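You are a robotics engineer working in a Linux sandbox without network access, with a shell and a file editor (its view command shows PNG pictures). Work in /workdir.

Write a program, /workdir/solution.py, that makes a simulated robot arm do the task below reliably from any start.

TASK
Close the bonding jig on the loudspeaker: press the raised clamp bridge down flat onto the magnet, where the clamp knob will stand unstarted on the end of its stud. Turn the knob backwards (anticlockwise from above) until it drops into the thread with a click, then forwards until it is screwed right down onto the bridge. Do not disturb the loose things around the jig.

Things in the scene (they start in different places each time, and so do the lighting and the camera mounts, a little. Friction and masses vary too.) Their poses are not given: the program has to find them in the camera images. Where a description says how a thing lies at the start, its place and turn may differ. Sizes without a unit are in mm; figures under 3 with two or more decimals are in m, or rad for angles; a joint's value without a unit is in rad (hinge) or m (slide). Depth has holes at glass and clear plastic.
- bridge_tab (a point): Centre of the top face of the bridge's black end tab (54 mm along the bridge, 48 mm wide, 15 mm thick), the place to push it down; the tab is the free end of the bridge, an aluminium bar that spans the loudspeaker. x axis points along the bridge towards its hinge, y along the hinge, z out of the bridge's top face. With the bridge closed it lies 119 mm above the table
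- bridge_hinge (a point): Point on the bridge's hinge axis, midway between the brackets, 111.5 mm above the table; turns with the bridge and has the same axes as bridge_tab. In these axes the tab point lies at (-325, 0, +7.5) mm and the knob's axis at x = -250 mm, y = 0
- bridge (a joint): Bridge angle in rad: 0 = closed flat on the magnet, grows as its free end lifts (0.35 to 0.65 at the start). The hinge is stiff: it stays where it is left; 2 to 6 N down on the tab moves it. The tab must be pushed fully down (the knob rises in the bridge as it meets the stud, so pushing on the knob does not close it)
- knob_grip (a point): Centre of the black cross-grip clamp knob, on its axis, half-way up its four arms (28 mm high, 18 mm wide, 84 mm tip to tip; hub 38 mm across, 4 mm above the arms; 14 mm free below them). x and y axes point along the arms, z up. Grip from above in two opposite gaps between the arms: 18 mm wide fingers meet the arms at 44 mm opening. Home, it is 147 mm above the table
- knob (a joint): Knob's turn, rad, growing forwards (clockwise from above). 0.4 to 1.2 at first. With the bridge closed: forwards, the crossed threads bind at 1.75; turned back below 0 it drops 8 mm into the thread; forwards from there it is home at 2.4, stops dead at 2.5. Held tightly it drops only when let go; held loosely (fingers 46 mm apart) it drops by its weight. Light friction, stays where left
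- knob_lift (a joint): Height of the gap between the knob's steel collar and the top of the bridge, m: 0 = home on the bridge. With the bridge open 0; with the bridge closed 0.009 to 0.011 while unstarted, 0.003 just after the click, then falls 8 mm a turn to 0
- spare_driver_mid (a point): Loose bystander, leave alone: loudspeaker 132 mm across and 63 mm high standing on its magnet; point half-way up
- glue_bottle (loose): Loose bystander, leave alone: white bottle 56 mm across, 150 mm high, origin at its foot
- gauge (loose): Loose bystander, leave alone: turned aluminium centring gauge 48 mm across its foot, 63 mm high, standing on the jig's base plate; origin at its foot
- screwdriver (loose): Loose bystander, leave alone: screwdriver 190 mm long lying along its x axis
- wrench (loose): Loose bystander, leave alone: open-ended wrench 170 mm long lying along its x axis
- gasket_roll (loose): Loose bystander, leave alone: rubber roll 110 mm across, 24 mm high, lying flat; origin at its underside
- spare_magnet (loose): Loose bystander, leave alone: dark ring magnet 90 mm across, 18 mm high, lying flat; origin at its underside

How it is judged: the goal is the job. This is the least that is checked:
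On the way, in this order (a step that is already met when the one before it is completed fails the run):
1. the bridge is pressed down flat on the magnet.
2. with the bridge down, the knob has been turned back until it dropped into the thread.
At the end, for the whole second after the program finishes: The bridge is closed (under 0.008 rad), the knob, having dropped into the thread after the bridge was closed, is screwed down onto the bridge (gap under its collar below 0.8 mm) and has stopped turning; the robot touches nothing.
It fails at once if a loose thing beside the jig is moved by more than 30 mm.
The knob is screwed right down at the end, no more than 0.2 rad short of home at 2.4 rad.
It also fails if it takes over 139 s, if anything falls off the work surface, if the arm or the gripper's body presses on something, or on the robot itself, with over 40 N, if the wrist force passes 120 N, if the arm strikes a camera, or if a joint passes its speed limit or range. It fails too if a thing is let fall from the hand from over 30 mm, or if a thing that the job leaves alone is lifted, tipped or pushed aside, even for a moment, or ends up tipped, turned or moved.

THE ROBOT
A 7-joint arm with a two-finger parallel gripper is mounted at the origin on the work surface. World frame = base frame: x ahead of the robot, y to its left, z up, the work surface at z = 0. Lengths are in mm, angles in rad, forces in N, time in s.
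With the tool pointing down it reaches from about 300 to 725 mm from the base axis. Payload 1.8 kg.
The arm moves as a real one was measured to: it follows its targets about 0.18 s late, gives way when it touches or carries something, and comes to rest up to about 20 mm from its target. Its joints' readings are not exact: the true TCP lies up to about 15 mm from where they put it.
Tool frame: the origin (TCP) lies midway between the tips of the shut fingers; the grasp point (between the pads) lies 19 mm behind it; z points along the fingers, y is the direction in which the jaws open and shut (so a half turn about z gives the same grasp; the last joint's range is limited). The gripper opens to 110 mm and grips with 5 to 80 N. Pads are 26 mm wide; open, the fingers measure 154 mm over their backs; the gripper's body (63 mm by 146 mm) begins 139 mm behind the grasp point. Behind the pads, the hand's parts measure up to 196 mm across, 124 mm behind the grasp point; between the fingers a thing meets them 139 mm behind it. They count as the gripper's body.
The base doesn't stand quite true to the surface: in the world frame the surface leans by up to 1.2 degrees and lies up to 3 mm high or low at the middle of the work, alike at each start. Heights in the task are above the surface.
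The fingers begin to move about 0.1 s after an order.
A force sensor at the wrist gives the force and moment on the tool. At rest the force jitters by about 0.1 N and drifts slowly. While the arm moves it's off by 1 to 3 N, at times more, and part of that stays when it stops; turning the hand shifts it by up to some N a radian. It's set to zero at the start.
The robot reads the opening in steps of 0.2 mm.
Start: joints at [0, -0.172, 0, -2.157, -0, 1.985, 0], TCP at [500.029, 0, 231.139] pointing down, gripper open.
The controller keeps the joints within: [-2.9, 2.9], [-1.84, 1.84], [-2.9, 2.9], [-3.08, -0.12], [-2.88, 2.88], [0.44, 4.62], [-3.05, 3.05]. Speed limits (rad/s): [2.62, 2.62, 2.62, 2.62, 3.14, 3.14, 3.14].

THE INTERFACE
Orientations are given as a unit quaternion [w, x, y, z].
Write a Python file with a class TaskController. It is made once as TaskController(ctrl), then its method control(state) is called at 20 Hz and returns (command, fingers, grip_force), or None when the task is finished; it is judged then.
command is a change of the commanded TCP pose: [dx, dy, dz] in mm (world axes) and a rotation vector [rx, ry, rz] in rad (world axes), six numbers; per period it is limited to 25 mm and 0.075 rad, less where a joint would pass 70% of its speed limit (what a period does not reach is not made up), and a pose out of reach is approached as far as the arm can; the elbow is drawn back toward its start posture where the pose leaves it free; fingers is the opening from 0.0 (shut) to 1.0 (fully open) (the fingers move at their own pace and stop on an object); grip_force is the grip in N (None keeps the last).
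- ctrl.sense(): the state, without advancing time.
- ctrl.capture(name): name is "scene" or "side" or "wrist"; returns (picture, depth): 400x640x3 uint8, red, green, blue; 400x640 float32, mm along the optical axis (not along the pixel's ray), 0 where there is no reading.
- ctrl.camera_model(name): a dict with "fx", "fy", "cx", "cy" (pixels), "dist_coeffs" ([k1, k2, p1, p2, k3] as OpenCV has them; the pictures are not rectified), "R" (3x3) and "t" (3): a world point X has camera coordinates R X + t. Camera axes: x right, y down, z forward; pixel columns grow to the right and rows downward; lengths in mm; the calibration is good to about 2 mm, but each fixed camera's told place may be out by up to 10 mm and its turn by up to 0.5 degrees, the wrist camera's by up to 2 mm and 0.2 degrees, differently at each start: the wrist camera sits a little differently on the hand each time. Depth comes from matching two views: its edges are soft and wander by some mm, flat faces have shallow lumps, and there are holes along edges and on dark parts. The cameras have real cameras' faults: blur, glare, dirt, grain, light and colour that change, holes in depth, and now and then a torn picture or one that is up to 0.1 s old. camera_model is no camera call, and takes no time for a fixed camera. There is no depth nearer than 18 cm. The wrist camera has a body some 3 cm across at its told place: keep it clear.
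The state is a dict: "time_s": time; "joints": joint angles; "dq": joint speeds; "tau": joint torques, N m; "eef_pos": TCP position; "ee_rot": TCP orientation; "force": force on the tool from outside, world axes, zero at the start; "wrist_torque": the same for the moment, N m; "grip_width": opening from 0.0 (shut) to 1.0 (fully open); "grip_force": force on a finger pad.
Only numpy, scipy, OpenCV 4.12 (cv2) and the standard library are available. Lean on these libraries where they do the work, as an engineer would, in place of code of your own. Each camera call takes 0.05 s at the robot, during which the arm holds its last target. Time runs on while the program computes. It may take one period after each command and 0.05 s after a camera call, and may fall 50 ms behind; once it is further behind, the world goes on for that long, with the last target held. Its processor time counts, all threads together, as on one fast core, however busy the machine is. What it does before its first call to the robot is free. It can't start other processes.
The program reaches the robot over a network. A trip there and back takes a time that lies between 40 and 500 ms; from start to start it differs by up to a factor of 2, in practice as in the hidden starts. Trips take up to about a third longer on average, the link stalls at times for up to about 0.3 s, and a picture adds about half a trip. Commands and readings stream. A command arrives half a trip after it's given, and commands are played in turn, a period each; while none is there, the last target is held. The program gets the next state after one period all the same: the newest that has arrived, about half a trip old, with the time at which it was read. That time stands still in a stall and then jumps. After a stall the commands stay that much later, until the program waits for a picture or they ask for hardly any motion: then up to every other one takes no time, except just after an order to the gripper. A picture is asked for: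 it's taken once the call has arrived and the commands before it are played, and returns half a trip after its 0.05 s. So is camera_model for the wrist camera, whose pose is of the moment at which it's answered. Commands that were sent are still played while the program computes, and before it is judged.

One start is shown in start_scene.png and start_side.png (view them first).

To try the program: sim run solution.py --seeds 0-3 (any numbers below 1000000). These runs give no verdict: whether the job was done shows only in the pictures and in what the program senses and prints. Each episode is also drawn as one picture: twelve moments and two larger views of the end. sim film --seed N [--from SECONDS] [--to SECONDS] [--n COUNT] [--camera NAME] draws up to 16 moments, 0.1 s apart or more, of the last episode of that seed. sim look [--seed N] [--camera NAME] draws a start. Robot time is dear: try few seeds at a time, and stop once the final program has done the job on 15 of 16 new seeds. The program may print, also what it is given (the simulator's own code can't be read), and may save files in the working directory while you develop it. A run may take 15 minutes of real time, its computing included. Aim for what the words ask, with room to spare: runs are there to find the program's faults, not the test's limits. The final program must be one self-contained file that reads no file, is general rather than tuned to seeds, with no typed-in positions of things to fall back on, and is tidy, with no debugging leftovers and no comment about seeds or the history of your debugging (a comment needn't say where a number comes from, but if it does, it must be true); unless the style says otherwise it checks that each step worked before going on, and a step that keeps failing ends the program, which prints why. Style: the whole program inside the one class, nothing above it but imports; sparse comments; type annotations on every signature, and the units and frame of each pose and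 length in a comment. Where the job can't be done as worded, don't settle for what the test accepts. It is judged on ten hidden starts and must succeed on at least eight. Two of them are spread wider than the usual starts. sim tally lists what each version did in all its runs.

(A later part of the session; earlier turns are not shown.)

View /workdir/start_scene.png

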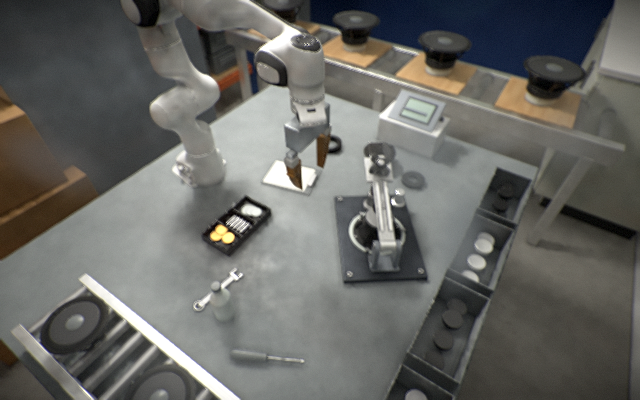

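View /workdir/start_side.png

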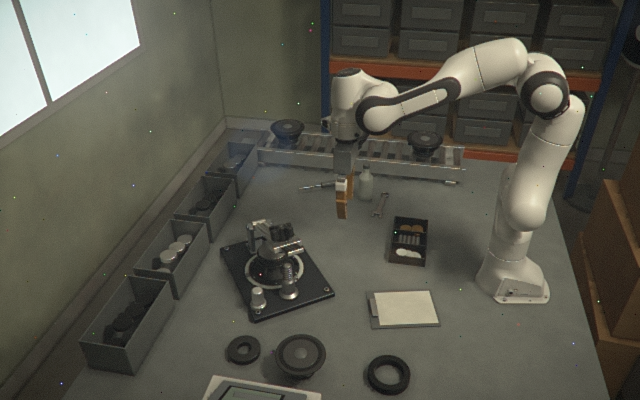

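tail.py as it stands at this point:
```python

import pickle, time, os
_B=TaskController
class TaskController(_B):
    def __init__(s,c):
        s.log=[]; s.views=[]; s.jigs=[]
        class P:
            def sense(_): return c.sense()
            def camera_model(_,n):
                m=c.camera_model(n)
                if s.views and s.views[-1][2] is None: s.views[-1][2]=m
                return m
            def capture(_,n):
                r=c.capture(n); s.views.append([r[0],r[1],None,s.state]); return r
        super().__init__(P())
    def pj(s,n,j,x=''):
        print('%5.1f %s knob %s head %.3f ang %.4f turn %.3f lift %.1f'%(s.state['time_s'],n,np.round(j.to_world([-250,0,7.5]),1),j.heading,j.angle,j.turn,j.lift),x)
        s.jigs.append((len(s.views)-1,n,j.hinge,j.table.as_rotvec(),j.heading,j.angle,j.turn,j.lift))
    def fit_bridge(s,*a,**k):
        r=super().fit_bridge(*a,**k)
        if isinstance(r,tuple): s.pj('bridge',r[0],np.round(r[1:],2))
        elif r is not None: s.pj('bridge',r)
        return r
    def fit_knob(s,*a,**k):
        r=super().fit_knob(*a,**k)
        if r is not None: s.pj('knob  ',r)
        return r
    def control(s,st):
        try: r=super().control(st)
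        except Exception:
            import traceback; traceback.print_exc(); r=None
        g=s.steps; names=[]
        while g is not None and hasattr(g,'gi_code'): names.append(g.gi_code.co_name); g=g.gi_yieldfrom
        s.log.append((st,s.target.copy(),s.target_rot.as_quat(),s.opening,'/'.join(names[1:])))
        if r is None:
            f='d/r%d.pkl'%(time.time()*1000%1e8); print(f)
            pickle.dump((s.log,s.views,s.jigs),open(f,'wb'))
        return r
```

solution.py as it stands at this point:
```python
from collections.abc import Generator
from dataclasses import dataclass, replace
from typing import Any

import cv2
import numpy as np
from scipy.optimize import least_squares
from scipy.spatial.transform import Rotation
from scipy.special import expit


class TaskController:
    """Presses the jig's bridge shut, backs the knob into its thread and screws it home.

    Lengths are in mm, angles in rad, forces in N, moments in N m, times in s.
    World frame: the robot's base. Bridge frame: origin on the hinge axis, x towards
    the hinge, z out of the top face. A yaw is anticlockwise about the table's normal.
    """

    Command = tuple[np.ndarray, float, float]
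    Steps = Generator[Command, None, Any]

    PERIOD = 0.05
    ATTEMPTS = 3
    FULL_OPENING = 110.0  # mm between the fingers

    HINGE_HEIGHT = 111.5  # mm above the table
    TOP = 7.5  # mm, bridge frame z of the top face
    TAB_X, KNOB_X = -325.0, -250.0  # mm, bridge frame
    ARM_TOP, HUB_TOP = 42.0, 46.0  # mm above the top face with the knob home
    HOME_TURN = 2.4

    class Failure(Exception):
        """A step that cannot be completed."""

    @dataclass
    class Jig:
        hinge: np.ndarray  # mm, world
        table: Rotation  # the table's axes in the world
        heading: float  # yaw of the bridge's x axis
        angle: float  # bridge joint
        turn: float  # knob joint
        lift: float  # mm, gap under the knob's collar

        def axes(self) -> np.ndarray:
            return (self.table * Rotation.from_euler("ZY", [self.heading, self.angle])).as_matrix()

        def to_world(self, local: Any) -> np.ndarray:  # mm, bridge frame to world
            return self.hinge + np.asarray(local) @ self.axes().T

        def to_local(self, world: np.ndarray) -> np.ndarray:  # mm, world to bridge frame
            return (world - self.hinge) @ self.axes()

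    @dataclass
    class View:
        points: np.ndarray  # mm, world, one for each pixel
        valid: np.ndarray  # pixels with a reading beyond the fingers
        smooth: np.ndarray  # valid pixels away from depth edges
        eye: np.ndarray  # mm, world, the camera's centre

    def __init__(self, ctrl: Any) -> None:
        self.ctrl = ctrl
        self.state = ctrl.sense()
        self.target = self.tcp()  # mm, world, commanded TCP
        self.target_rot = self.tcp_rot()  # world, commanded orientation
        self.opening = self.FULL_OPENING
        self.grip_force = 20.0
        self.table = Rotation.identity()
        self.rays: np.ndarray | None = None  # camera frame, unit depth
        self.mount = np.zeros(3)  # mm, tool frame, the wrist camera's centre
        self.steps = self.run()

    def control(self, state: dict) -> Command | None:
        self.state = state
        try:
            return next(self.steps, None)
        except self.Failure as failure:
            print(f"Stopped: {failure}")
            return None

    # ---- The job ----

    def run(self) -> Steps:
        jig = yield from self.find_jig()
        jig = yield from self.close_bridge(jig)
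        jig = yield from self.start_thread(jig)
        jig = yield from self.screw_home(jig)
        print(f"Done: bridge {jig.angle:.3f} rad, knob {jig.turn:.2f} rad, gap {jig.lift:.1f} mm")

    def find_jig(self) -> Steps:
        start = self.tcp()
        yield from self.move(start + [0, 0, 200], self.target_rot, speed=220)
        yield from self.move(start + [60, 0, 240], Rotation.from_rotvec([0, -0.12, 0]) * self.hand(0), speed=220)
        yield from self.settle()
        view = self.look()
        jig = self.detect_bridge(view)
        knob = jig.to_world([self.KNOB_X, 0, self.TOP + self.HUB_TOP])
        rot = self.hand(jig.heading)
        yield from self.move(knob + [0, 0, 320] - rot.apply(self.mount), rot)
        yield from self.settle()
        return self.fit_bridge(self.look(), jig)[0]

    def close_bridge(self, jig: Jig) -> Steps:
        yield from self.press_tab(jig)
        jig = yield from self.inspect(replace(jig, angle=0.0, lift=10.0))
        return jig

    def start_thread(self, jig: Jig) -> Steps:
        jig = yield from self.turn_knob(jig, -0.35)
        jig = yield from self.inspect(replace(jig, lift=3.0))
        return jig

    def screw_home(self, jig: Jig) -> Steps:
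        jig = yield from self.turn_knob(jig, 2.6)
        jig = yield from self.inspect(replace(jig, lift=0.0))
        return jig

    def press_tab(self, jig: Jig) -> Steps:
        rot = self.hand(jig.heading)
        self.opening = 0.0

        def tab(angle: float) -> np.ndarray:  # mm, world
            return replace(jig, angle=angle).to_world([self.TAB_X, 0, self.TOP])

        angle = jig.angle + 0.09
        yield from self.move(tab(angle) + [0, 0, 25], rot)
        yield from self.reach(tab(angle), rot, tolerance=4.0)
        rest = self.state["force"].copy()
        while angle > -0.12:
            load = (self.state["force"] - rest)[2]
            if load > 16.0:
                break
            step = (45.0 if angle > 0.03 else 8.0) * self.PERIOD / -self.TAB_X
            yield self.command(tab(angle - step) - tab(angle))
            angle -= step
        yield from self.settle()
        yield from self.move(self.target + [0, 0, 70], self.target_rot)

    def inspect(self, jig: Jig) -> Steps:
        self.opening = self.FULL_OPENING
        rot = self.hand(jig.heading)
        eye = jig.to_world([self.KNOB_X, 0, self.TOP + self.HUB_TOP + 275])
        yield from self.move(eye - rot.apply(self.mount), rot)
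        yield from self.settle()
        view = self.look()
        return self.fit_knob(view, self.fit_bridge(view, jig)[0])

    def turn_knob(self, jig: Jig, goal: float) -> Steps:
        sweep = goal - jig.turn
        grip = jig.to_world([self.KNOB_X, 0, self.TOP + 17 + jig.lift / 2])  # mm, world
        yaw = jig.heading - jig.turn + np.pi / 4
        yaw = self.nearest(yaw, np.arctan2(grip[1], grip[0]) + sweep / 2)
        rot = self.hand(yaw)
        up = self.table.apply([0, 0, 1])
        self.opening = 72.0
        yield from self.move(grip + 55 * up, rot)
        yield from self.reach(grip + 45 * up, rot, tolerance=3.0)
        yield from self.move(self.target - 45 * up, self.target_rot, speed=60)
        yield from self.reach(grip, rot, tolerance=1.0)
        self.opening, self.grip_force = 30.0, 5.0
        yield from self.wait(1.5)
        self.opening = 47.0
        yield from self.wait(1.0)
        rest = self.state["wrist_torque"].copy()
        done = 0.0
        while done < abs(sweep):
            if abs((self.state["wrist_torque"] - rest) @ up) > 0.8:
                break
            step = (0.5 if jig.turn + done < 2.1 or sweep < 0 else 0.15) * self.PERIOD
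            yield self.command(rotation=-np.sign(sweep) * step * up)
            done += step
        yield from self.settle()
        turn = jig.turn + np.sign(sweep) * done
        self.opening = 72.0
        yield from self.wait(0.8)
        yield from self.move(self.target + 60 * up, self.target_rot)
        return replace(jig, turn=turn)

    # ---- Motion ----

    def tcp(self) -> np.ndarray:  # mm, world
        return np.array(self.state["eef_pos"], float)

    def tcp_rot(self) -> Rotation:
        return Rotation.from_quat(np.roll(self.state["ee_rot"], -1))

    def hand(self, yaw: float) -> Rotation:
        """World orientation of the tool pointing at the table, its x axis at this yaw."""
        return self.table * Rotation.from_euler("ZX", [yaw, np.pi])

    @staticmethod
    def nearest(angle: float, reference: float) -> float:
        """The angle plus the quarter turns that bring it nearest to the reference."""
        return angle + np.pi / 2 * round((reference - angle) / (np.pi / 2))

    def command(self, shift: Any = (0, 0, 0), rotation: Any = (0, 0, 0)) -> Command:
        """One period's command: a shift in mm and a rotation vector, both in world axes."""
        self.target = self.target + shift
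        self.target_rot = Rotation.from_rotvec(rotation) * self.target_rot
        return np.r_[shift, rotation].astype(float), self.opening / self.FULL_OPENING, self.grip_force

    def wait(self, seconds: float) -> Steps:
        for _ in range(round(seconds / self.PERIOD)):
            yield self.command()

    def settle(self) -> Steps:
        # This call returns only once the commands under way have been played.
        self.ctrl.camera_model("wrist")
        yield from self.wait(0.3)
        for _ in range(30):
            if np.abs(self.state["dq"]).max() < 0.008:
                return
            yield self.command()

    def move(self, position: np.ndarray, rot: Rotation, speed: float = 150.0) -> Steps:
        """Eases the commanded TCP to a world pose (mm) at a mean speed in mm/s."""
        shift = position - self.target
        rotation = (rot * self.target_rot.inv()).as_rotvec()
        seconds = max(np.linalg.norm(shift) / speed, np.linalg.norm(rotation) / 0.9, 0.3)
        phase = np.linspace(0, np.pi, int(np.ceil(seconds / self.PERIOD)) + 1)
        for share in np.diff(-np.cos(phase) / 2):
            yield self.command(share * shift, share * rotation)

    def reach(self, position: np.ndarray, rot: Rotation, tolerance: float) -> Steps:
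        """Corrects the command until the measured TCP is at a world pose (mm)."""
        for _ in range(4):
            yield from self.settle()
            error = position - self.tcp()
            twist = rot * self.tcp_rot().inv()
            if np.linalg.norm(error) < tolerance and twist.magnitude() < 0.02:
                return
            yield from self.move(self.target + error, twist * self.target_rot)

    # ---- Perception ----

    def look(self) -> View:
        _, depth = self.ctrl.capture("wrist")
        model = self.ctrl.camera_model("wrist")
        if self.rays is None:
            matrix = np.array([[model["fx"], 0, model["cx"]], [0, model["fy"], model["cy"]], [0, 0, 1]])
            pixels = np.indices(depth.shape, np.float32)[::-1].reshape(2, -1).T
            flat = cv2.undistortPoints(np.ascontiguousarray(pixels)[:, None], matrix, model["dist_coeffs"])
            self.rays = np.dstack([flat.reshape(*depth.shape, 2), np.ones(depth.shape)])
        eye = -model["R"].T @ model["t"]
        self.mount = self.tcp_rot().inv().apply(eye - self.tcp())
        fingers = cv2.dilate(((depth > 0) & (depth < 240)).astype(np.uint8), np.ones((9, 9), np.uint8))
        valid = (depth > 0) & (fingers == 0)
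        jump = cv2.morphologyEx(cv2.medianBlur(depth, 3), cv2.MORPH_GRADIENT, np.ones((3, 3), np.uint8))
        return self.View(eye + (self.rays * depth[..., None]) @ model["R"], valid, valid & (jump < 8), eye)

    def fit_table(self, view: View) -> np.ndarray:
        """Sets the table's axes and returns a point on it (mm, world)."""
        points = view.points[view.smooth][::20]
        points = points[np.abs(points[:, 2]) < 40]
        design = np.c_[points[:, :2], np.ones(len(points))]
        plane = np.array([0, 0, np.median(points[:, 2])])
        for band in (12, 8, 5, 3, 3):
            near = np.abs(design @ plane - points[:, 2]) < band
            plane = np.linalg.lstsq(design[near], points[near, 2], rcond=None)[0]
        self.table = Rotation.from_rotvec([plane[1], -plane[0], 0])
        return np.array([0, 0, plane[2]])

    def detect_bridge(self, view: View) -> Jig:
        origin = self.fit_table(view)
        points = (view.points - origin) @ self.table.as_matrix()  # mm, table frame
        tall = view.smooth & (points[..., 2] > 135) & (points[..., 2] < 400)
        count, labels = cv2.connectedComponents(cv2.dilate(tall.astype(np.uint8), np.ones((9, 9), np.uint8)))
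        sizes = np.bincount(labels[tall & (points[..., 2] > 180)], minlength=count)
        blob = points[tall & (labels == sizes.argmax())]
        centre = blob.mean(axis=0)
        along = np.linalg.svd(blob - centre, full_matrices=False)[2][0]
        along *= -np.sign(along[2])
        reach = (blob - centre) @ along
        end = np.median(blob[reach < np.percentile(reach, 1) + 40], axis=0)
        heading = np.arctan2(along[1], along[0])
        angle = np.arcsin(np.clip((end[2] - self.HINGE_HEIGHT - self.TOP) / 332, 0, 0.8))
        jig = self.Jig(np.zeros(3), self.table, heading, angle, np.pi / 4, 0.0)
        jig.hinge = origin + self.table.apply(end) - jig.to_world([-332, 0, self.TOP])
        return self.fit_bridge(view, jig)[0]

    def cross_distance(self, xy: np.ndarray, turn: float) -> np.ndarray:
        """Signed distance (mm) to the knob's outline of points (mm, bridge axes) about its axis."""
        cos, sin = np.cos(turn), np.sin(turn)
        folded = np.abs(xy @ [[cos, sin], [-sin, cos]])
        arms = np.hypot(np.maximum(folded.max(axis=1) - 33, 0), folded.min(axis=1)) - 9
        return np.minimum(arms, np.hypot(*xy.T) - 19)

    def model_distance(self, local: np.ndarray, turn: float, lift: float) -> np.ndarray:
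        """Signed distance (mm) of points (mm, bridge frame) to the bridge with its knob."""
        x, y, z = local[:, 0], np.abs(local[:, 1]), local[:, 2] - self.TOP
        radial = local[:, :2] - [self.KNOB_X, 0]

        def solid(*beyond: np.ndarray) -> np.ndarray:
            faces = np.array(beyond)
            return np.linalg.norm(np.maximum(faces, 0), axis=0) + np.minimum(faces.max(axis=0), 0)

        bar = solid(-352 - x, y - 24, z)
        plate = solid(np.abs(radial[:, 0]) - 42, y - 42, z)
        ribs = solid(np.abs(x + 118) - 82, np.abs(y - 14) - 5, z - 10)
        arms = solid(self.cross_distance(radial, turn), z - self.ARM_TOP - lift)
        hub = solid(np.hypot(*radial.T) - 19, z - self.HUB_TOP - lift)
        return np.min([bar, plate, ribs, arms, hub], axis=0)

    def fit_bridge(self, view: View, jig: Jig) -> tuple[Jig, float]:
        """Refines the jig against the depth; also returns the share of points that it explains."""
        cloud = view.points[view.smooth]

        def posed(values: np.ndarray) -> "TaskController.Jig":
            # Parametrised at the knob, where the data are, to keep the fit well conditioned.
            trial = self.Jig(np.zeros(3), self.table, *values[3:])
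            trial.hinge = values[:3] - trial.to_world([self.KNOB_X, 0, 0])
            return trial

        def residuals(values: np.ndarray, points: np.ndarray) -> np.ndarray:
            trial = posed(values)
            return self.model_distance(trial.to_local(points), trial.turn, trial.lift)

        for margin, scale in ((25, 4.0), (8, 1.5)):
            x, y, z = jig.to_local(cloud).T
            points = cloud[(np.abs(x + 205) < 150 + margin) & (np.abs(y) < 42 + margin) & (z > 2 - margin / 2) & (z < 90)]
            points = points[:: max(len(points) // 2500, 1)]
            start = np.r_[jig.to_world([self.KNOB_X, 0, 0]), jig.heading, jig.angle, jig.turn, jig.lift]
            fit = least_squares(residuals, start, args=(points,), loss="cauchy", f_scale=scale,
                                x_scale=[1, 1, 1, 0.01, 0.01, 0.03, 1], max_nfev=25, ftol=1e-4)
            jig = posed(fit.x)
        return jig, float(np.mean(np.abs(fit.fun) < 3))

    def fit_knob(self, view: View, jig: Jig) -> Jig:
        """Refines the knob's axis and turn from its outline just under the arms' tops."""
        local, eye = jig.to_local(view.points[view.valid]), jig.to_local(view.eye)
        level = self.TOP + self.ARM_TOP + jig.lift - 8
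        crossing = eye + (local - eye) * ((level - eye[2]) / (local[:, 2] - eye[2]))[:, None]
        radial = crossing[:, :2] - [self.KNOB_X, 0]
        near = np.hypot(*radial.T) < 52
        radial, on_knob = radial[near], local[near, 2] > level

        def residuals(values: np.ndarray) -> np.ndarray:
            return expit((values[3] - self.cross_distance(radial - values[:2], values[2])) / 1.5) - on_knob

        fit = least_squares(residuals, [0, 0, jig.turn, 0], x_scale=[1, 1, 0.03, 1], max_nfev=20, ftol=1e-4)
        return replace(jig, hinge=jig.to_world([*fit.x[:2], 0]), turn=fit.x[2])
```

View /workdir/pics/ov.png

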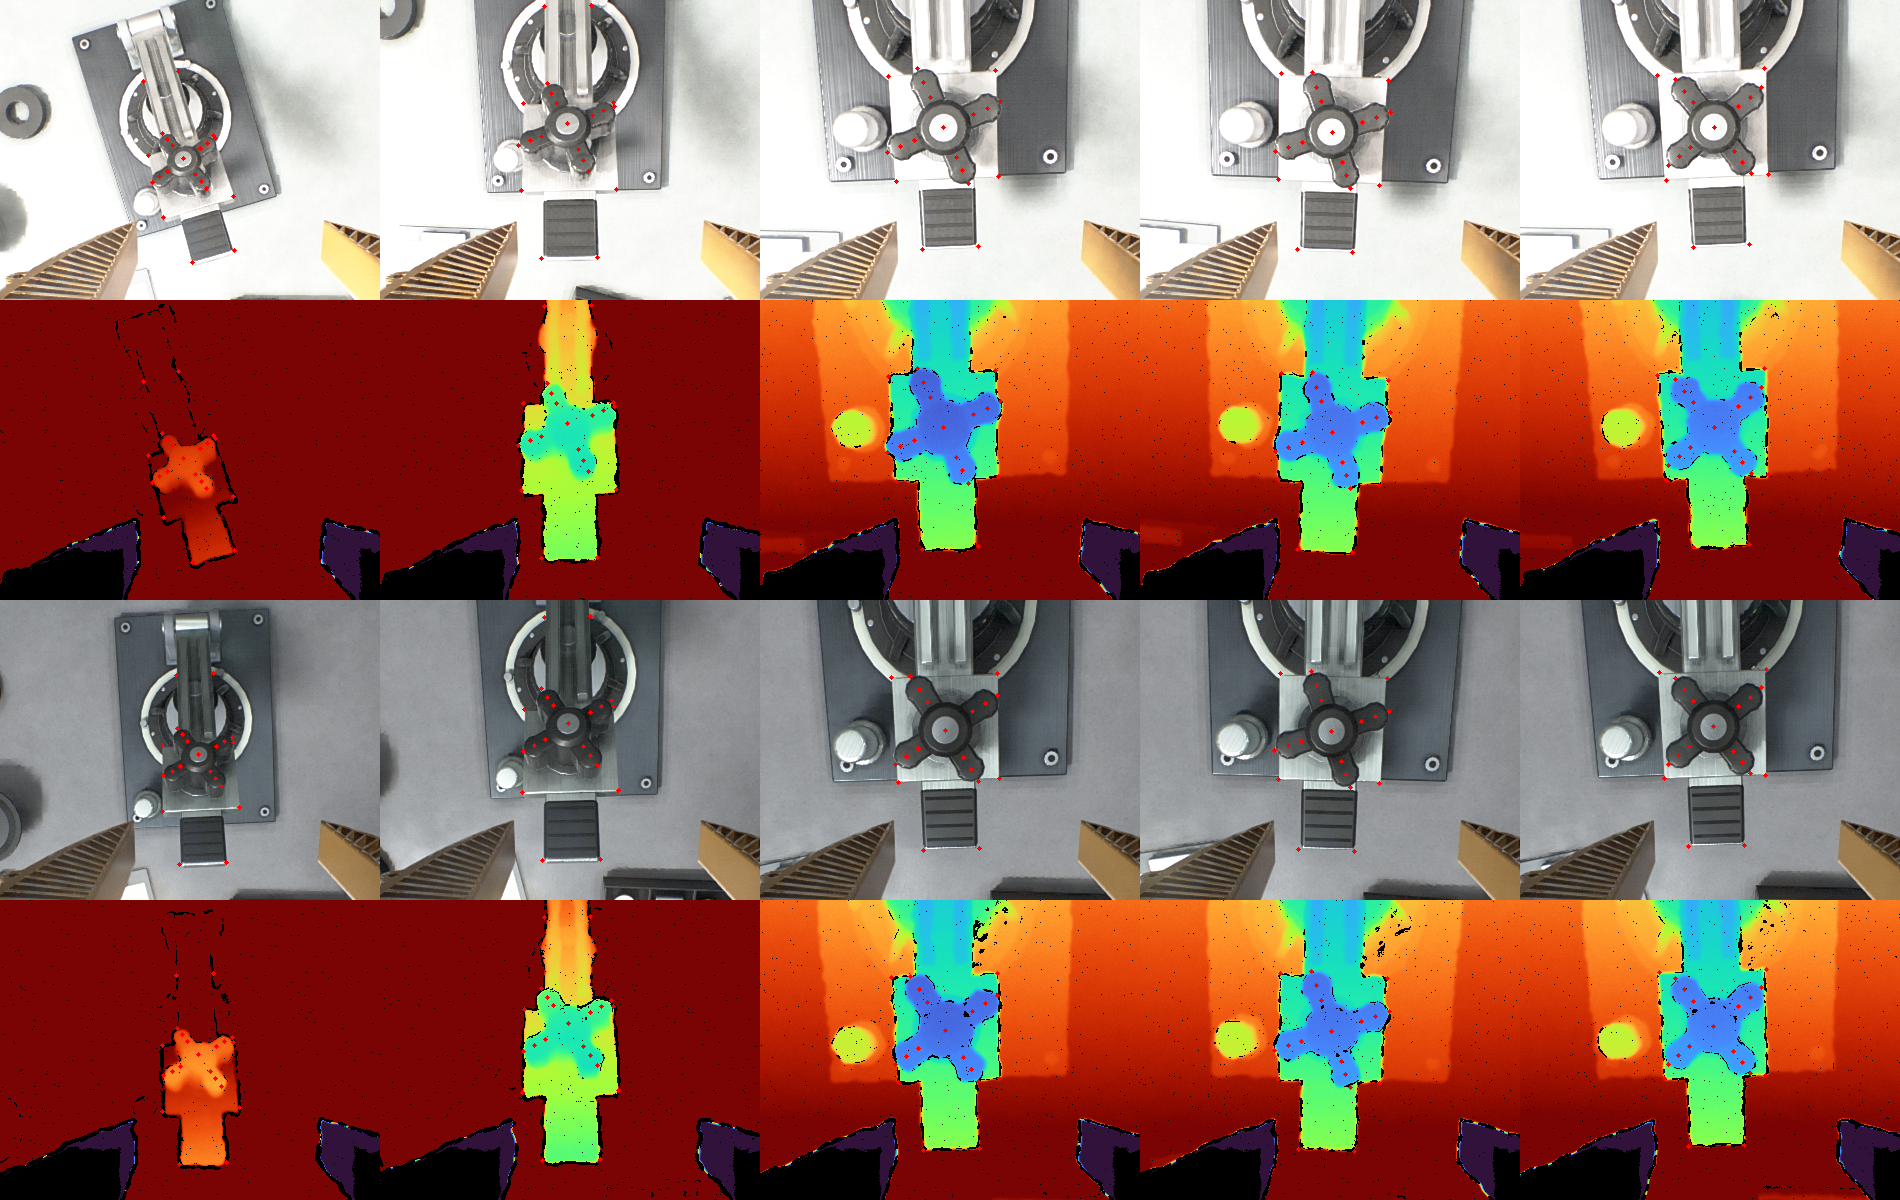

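```bash
cd /workdir; cat > ed.py <<'E'
s=open('solution.py').read()
a=s.index('    # ---- The job ----'); b=s.index('    # ---- Motion ----')
s=s[:a]+'''    # ---- The job ----

    def run(self) -> Steps:
        jig = yield from self.find_jig()
        tries: Counter[str] = Counter()
        pressed, axis = False, None
        while True:
            if not pressed or jig.angle > self.CLOSED_ANGLE:
                self.count_try(tries, "press the bridge down", jig)
                pressed = yield from self.press_tab(jig)
                jig = yield from self.inspect(replace(jig, angle=0.0))
                continue
            if jig.lift > self.STARTED_LIFT:
                self.count_try(tries, "drop the knob into its thread", jig)
                goal = min(self.BACK_TURN, jig.turn - 0.2)
            elif jig.turn < self.HOME_TURN - 0.08 or jig.lift > self.HOME_LIFT:
                self.count_try(tries, "screw the knob home", jig)
                goal = self.STOP_TURN + 0.2
            else:
                print(f"Done: {jig}")
                return
            if axis is None:
                axis = yield from self.locate_axis(jig)
            turned = yield from self.turn_knob(jig, axis, goal)
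            if turned is None:
                axis, turned = None, 0.0
            jig = yield from self.inspect(replace(jig, turn=jig.turn + turned))

    def count_try(self, tries: Counter, step: str, jig: Jig) -> None:
        if tries[step] == self.ATTEMPTS or self.state["time_s"] > self.LAST_START:
            raise self.Failure(f"could not {step} in {tries[step]} tries and the time allowed ({jig})")
        tries[step] += 1

    def find_jig(self) -> Steps:
        """Surveys the table from above, then measures the raised bridge from nearer."""
        start = self.tcp()
        yield from self.move(start + [0, 0, 200], self.target_rot, speed=220)
        tilted = Rotation.from_rotvec([0, -0.12, 0]) * self.hand(0.0)
        for offset in self.SURVEY_OFFSETS:
            yield from self.move(start + offset, tilted, speed=220)
            jig = self.detect_bridge((yield from self.look()))
            if jig is None:
                continue
            rot = self.hand(jig.heading)
            eye = jig.to_world([self.KNOB_X, 0, self.TOP + self.HUB_TOP]) + [0, 0, 320]  # mm, world
            yield from self.move(eye - rot.apply(self.mount), rot)
            jig = self.fit_bridge((yield from self.look()), jig)
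            if jig is not None:
                return replace(jig, turn=self.nearest(jig.turn, self.START_TURN))
        raise self.Failure("the bridge was not found")

    def press_tab(self, jig: Jig) -> Steps:
        """Pushes the tab along its arc with shut fingers; returns whether it met a firm stop."""
        def tab(angle: float) -> np.ndarray:  # mm, world
            return replace(jig, angle=angle).to_world([self.TAB_X, 0, self.TOP])

        rot, up = self.hand(jig.heading), self.up()
        angle = jig.angle + 0.09
        self.opening = 0.0
        above = np.r_[tab(angle)[:2], max(self.target[2] - 25, tab(angle)[2])]  # mm, world
        yield from self.move(above, rot)
        yield from self.move(tab(angle), rot)
        yield from self.reach(tab(angle), rot, tolerance=6.0)
        rest = self.state["force"].copy()
        firm = False
        # The arm gives way, so the command has to run on well past the closed angle.
        while angle > -0.17 and not firm:
            step = (45.0 if angle > 0.02 else 12.0) * self.PERIOD / -self.TAB_X
            yield self.command(tab(angle - step) - tab(angle))
            angle -= step
            firm = (self.state["force"] - rest) @ up > self.PRESS_FORCE
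        yield from self.settle()
        yield from self.move(self.tcp() + 105 * up, self.target_rot)
        return firm

    def inspect(self, jig: Jig, yaw: float | None = None) -> Steps:
        """Measures the bridge and the knob with the open hand hovering over the knob."""
        self.opening = self.FULL_OPENING
        rot = self.hand(jig.heading if yaw is None else yaw)
        hover = jig.to_world([self.KNOB_X, 0, self.TOP + self.HOVER])  # mm, world
        hover[2] = max(hover[2], self.target[2] - 10)
        for nudge in (0, 10, 20):
            yield from self.move(hover + nudge * self.up(), rot)
            view = yield from self.look()
            seen = self.fit_bridge(view, jig)
            seen = seen and self.fit_knob(view, seen)
            if seen is not None:
                return replace(seen, turn=self.nearest(seen.turn, jig.turn))
        raise self.Failure("the knob could not be made out in the wrist camera's depth")

    def locate_axis(self, jig: Jig) -> Steps:
        """The knob's axis at the bridge's top face (mm, world), free of the camera's mounting error.

        That error turns with the hand, so two sightings a quarter turn apart reveal it.
        """
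        first = jig.to_world([self.KNOB_X, 0, self.TOP])
        side = 1.0 if jig.heading < np.arctan2(first[1], first[0]) - 0.4 else -1.0
        other = yield from self.inspect(jig, jig.heading + side * np.pi / 2)
        chord = other.to_world([self.KNOB_X, 0, self.TOP]) - first
        return first + (chord + side * np.cross(self.up(), chord)) / 2

    def turn_knob(self, jig: Jig, axis: np.ndarray, goal: float) -> Steps:
        """Turns the knob, whose axis (mm, world) is given, to the goal or until it resists.

        Returns how far forwards it was turned, or None if the fingers did not seat.
        """
        sweep, up = goal - jig.turn, self.up()
        # Of the four ways into the gaps, take the one that keeps the last joint mid-range.
        rot = self.hand(self.nearest(jig.heading - jig.turn + np.pi / 4, np.arctan2(axis[1], axis[0]) + sweep / 2))
        grip = axis + (self.ARM_TOP + jig.lift - self.GRIP_DEPTH) * up  # mm, world
        turned = None
        if (yield from self.seat_fingers(grip, rot)):
            turned = yield from self.twist(jig.turn, goal)
        self.opening = self.CLEAR_OPENING
        yield from self.wait(0.7)
        yield from self.move(self.tcp() + 75 * up, self.target_rot)
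        return turned

    def seat_fingers(self, grip: np.ndarray, rot: Rotation) -> Steps:
        """Lowers the fingers into two gaps, TCP at grip (mm, world); returns whether they hold loosely."""
        drop = (self.GRIP_DEPTH + 20) * self.up()  # mm, world
        self.opening = self.CLEAR_OPENING
        yield from self.move(grip + drop + [0, 0, 10], rot)
        yield from self.reach(grip + drop, rot, tolerance=5.0)
        rest = self.state["force"].copy()
        yield from self.move(self.target - drop, self.target_rot, speed=60)
        yield from self.settle()
        if np.linalg.norm(self.state["force"] - rest) > self.BLOCKED_FORCE:
            print("The fingers met something on the way down")
            return False
        yield from self.reach(grip, rot, tolerance=1.5)
        self.opening = self.SEATED_WIDTH[0] - 5
        yield from self.wait(0.6)
        yield from self.settle()
        width = self.state["grip_width"] * self.FULL_OPENING
        if not self.SEATED_WIDTH[0] < width < self.SEATED_WIDTH[1]:
            print(f"The fingers closed to {width:.0f} mm, which is not in the knob's gaps")
            return False
        self.opening = width + 2.0
        yield from self.wait(0.3)
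        return True

    def twist(self, turn: float, goal: float) -> Steps:
        """Turns the hand about the knob's axis; returns the measured turn, forwards positive."""
        up, forwards = self.up(), np.sign(goal - turn)
        rest, before = self.state["wrist_torque"].copy(), self.tcp_rot()
        done = 0.0
        while forwards * (goal - turn - done) > 0:
            if forwards * (self.state["wrist_torque"] - rest) @ up > self.STOP_TORQUE:
                break
            near_stop = forwards > 0 and turn + done > self.HOME_TURN - 0.1
            step = forwards * (0.15 if near_stop else 0.6) * self.PERIOD
            yield self.command(rotation=-step * up)
            done += step
        yield from self.settle()
        lag = (Rotation.from_rotvec(-done * up) * before * self.tcp_rot().inv()).as_rotvec() @ up
        return done + lag

'''+s[b:]
def rep(x,y):
    global s
    assert s.count(x)==1,x
    s=s.replace(x,y)
rep('from collections.abc','from collections import Counter\nfrom collections.abc')
rep('''    FULL_OPENING = 110.0  # mm between the fingers
''','''    LAST_START = 114.0  # s; a step begun later might overrun the time limit
    SURVEY_OFFSETS = ((60, 0, 240), (0, 130, 240), (0, -130, 240), (130, 0, 220))  # mm, world, from the start
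''')
rep('''    HOME_TURN = 2.4
''','''    BACK_TURN, START_TURN, HOME_TURN, STOP_TURN = -0.35, 0.8, 2.4, 2.5
    CLOSED_ANGLE = 0.012  # as measured, with room for the camera's error
    STARTED_LIFT, HOME_LIFT = 6.0, 1.5  # mm, gap under the collar, likewise

    FULL_OPENING, CLEAR_OPENING = 110.0, 80.0  # mm between the fingers
    SEATED_WIDTH = (38.0, 62.0)  # mm between fingers shut in the knob's gaps
    HOVER = 100.0  # mm, TCP above the bridge's top face
    GRIP_DEPTH = 24.0  # mm, TCP below the tops of the knob's arms
    GRIP_FORCE, PRESS_FORCE, BLOCKED_FORCE = 5.0, 14.0, 8.0
    STOP_TORQUE = 0.4
''')
rep("        self.grip_force = 20.0\n","")
rep("self.FULL_OPENING, self.grip_force","self.FULL_OPENING, self.GRIP_FORCE")
rep('''        def axes(self)''','''        def __str__(self) -> str:
            return f"bridge {self.angle:.3f} rad, knob {self.turn:.2f} rad, gap {self.lift:.1f} mm"

        def axes(self)''')
rep('''    def hand(self''','''    def up(self) -> np.ndarray:  # world, the table's normal
        return self.table.apply([0, 0, 1])

    def hand(self''')
rep('''    def look(self) -> View:
''','''    def look(self) -> Steps:
        """Lets the arm come to rest and returns the wrist camera's View."""
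        yield from self.settle()
''')
rep('''        for _ in range(4):
            yield from self.settle()
            error''','''        for _ in range(4):
            error''')
rep('''twist * self.target_rot)
''','''twist * self.target_rot)
            yield from self.settle()
''')
rep('''"""Corrects the command until the measured TCP is at a world pose (mm)."""''','''"""Corrects the command of the resting arm until the measured TCP is at a world pose (mm)."""''')
rep('''        yield from self.move(tab(angle), rot)
''','''        yield from self.move(tab(angle), rot)
        yield from self.settle()
''')
rep('''        yield from self.move(grip + drop + [0, 0, 10], rot)
''','''        yield from self.move(grip + drop, rot)
        yield from self.settle()
''')
rep("twist = rot *","tilt = rot *"); rep("twist.magnitude() < 0.02","tilt.magnitude() < 0.035"); rep("twist * self.target_rot","tilt * self.target_rot")
rep("def detect_bridge(self, view: View) -> Jig:\n",'def detect_bridge(self, view: View) -> Jig | None:\n        """Takes the largest tall thing in view for the raised bridge."""\n')
rep('''        blob = points''','''        if sizes.max() < 500:
            return None
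        blob = points''')
rep("np.pi / 4, 0.0)","self.START_TURN, 0.0)")
rep("return self.fit_bridge(view, jig)[0]","return self.fit_bridge(view, jig)")
rep('''-> tuple[Jig, float]:
        """Refines the jig against the depth; also returns the share of points that it explains."""''','''-> Jig | None:
        """Refines the jig against the depth; None if the model does not explain it."""''')
rep('''            points = points[:: max''','''            if len(points) < 500:
                return None
            points = points[:: max''')
rep("return jig, float(np.mean(np.abs(fit.fun) < 3))","return jig if np.mean(np.abs(fit.fun) < 3) > 0.85 and -4 < jig.lift < 15 else None")
rep("def fit_knob(self, view: View, jig: Jig) -> Jig:","def fit_knob(self, view: View, jig: Jig) -> Jig | None:")
rep('''level

        def residuals''','''level
        if on_knob.sum() < 500:
            return None

        def residuals''')
rep('''        return replace(jig, hinge=jig.to_world([*fit''','''        if np.mean(np.abs(fit.fun) > 0.5) > 0.12:
            return None
        return replace(jig, hinge=jig.to_world([*fit''')
open('solution.py','w').write(s)
t=open('tail.py').read()
t=t.replace("    def control(s,st):",'''    def locate_axis(s,j):
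        r=yield from super().locate_axis(j); print('   axis',r.round(1)); return r
    def seat_fingers(s,g,rot):
        r=yield from super().seat_fingers(g,rot); print('%5.1f seat'%s.state['time_s'],r,'off',(s.tcp()-g).round(1),'w %.1f'%(s.opening-2),'j7 %.2f'%s.state['joints'][6]); return r
    def twist(s,a,b):
        n=len(s.log); r=yield from super().twist(a,b); F=np.array([l[0]['force'] for l in s.log[n:]])
        print('%5.1f twist to %.2f Tz %.2f maxF %.1f j7 %.2f'%(s.state['time_s'],a+r,s.state['wrist_torque'][2],np.linalg.norm(F,axis=1).max(),s.state['joints'][6])); return r
    def press_tab(s,j):
        n=len(s.log); r=yield from super().press_tab(j); l=max(s.log[n:],key=lambda l:l[0]['force'][2])
        import dataclasses
        print('%5.1f press'%s.state['time_s'],r,l[0]['force'].round(1),'tcp in tab',(dataclasses.replace(j,angle=0).to_local(l[0]['eef_pos'])-[-325,0,7.5]).round(1)); return r
    def control(s,st):''').replace("        elif r is not None: s.pj('bridge',r)","        elif r is not None: s.pj('bridge',r)\n        else: print('BRIDGE FIT REJECTED')").replace("s.pj('knob  ',r)","s.pj('knob  ',r)\n        else: print('KNOB FIT REJECTED')")
open('tail.py','w').write(t)
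E
python3 ed.py; cat solution.py tail.py > dbg.py; sim run dbg.py --seeds 0,4,5 || sim run dbg.py --seeds 3-5
```

```text
seed 0: ran (27.6 s, 0.54 s of it while the program computed)
  peaks (forces smoothed over 0.04 s; joint_speed as a share of its limit): {'wrist_N': 20.82, 'joint_speed': 0.34}
  printed:
      2.0 bridge knob [588.2  22.  233.7] head 0.293 ang 0.4520 turn 1.217 lift 0.1 
      5.0 bridge knob [587.7  24.3 234.1] head 0.299 ang 0.4509 turn 1.177 lift -0.0 
     18.3 press True [-6.6  1.7 20. ] tcp in tab [ 0.3  6.2 -1.9]
    BRIDGE FIT REJECTED
    BRIDGE FIT REJECTED
    BRIDGE FIT REJECTED
    Stopped: the knob could not be made out in the wrist camera's depth
    d/r24104230.pkl
seed 4: ran (27.68 s, 0.53 s of it while the program computed)
  peaks (forces smoothed over 0.04 s; joint_speed as a share of its limit): {'wrist_N': 19.24, 'joint_speed': 0.43}
  printed:
      2.1 bridge knob [6.458e+02 3.000e-01 2.723e+02] head -0.826 ang 0.6272 turn 0.861 lift -0.3 
      5.7 bridge knob [644.3   3.  272.2] head -0.827 ang 0.6273 turn 0.849 lift -0.2 
     18.5 press True [-4.6  0.3 19.1] tcp in tab [-0.9  4.3 -0.3]
    BRIDGE FIT REJECTED
    BRIDGE FIT REJECTED
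    BRIDGE FIT REJECTED
    Stopped: the knob could not be made out in the wrist camera's depth
    d/r24104698.pkl
seed 5: ran (26.73 s, 0.59 s of it while the program computed)
  peaks (forces smoothed over 0.04 s; joint_speed as a share of its limit): {'wrist_N': 20.01, 'joint_speed': 0.35}
  printed:
      2.2 bridge knob [578.4 -83.8 246. ] head -0.818 ang 0.4931 turn 0.884 lift -0.2 
      5.3 bridge knob [574.9 -82.2 244.3] head -0.822 ang 0.4942 turn 0.887 lift 0.0 
     18.1 press True [-5.7  1.  19.2] tcp in tab [-0.4  0.7 -0.7]
    BRIDGE FIT REJECTED
    BRIDGE FIT REJECTED
    BRIDGE FIT REJECTED
    Stopped: the knob could not be made out in the wrist camera's depth
    d/r24104535.pkl
seed 0 drawn, picture: /workdir/pics/film_11_0.png
seed 4 drawn, picture: /workdir/pics/film_11_4.png
seed 5 drawn, picture: /workdir/pics/film_11_5.png
3 run
```

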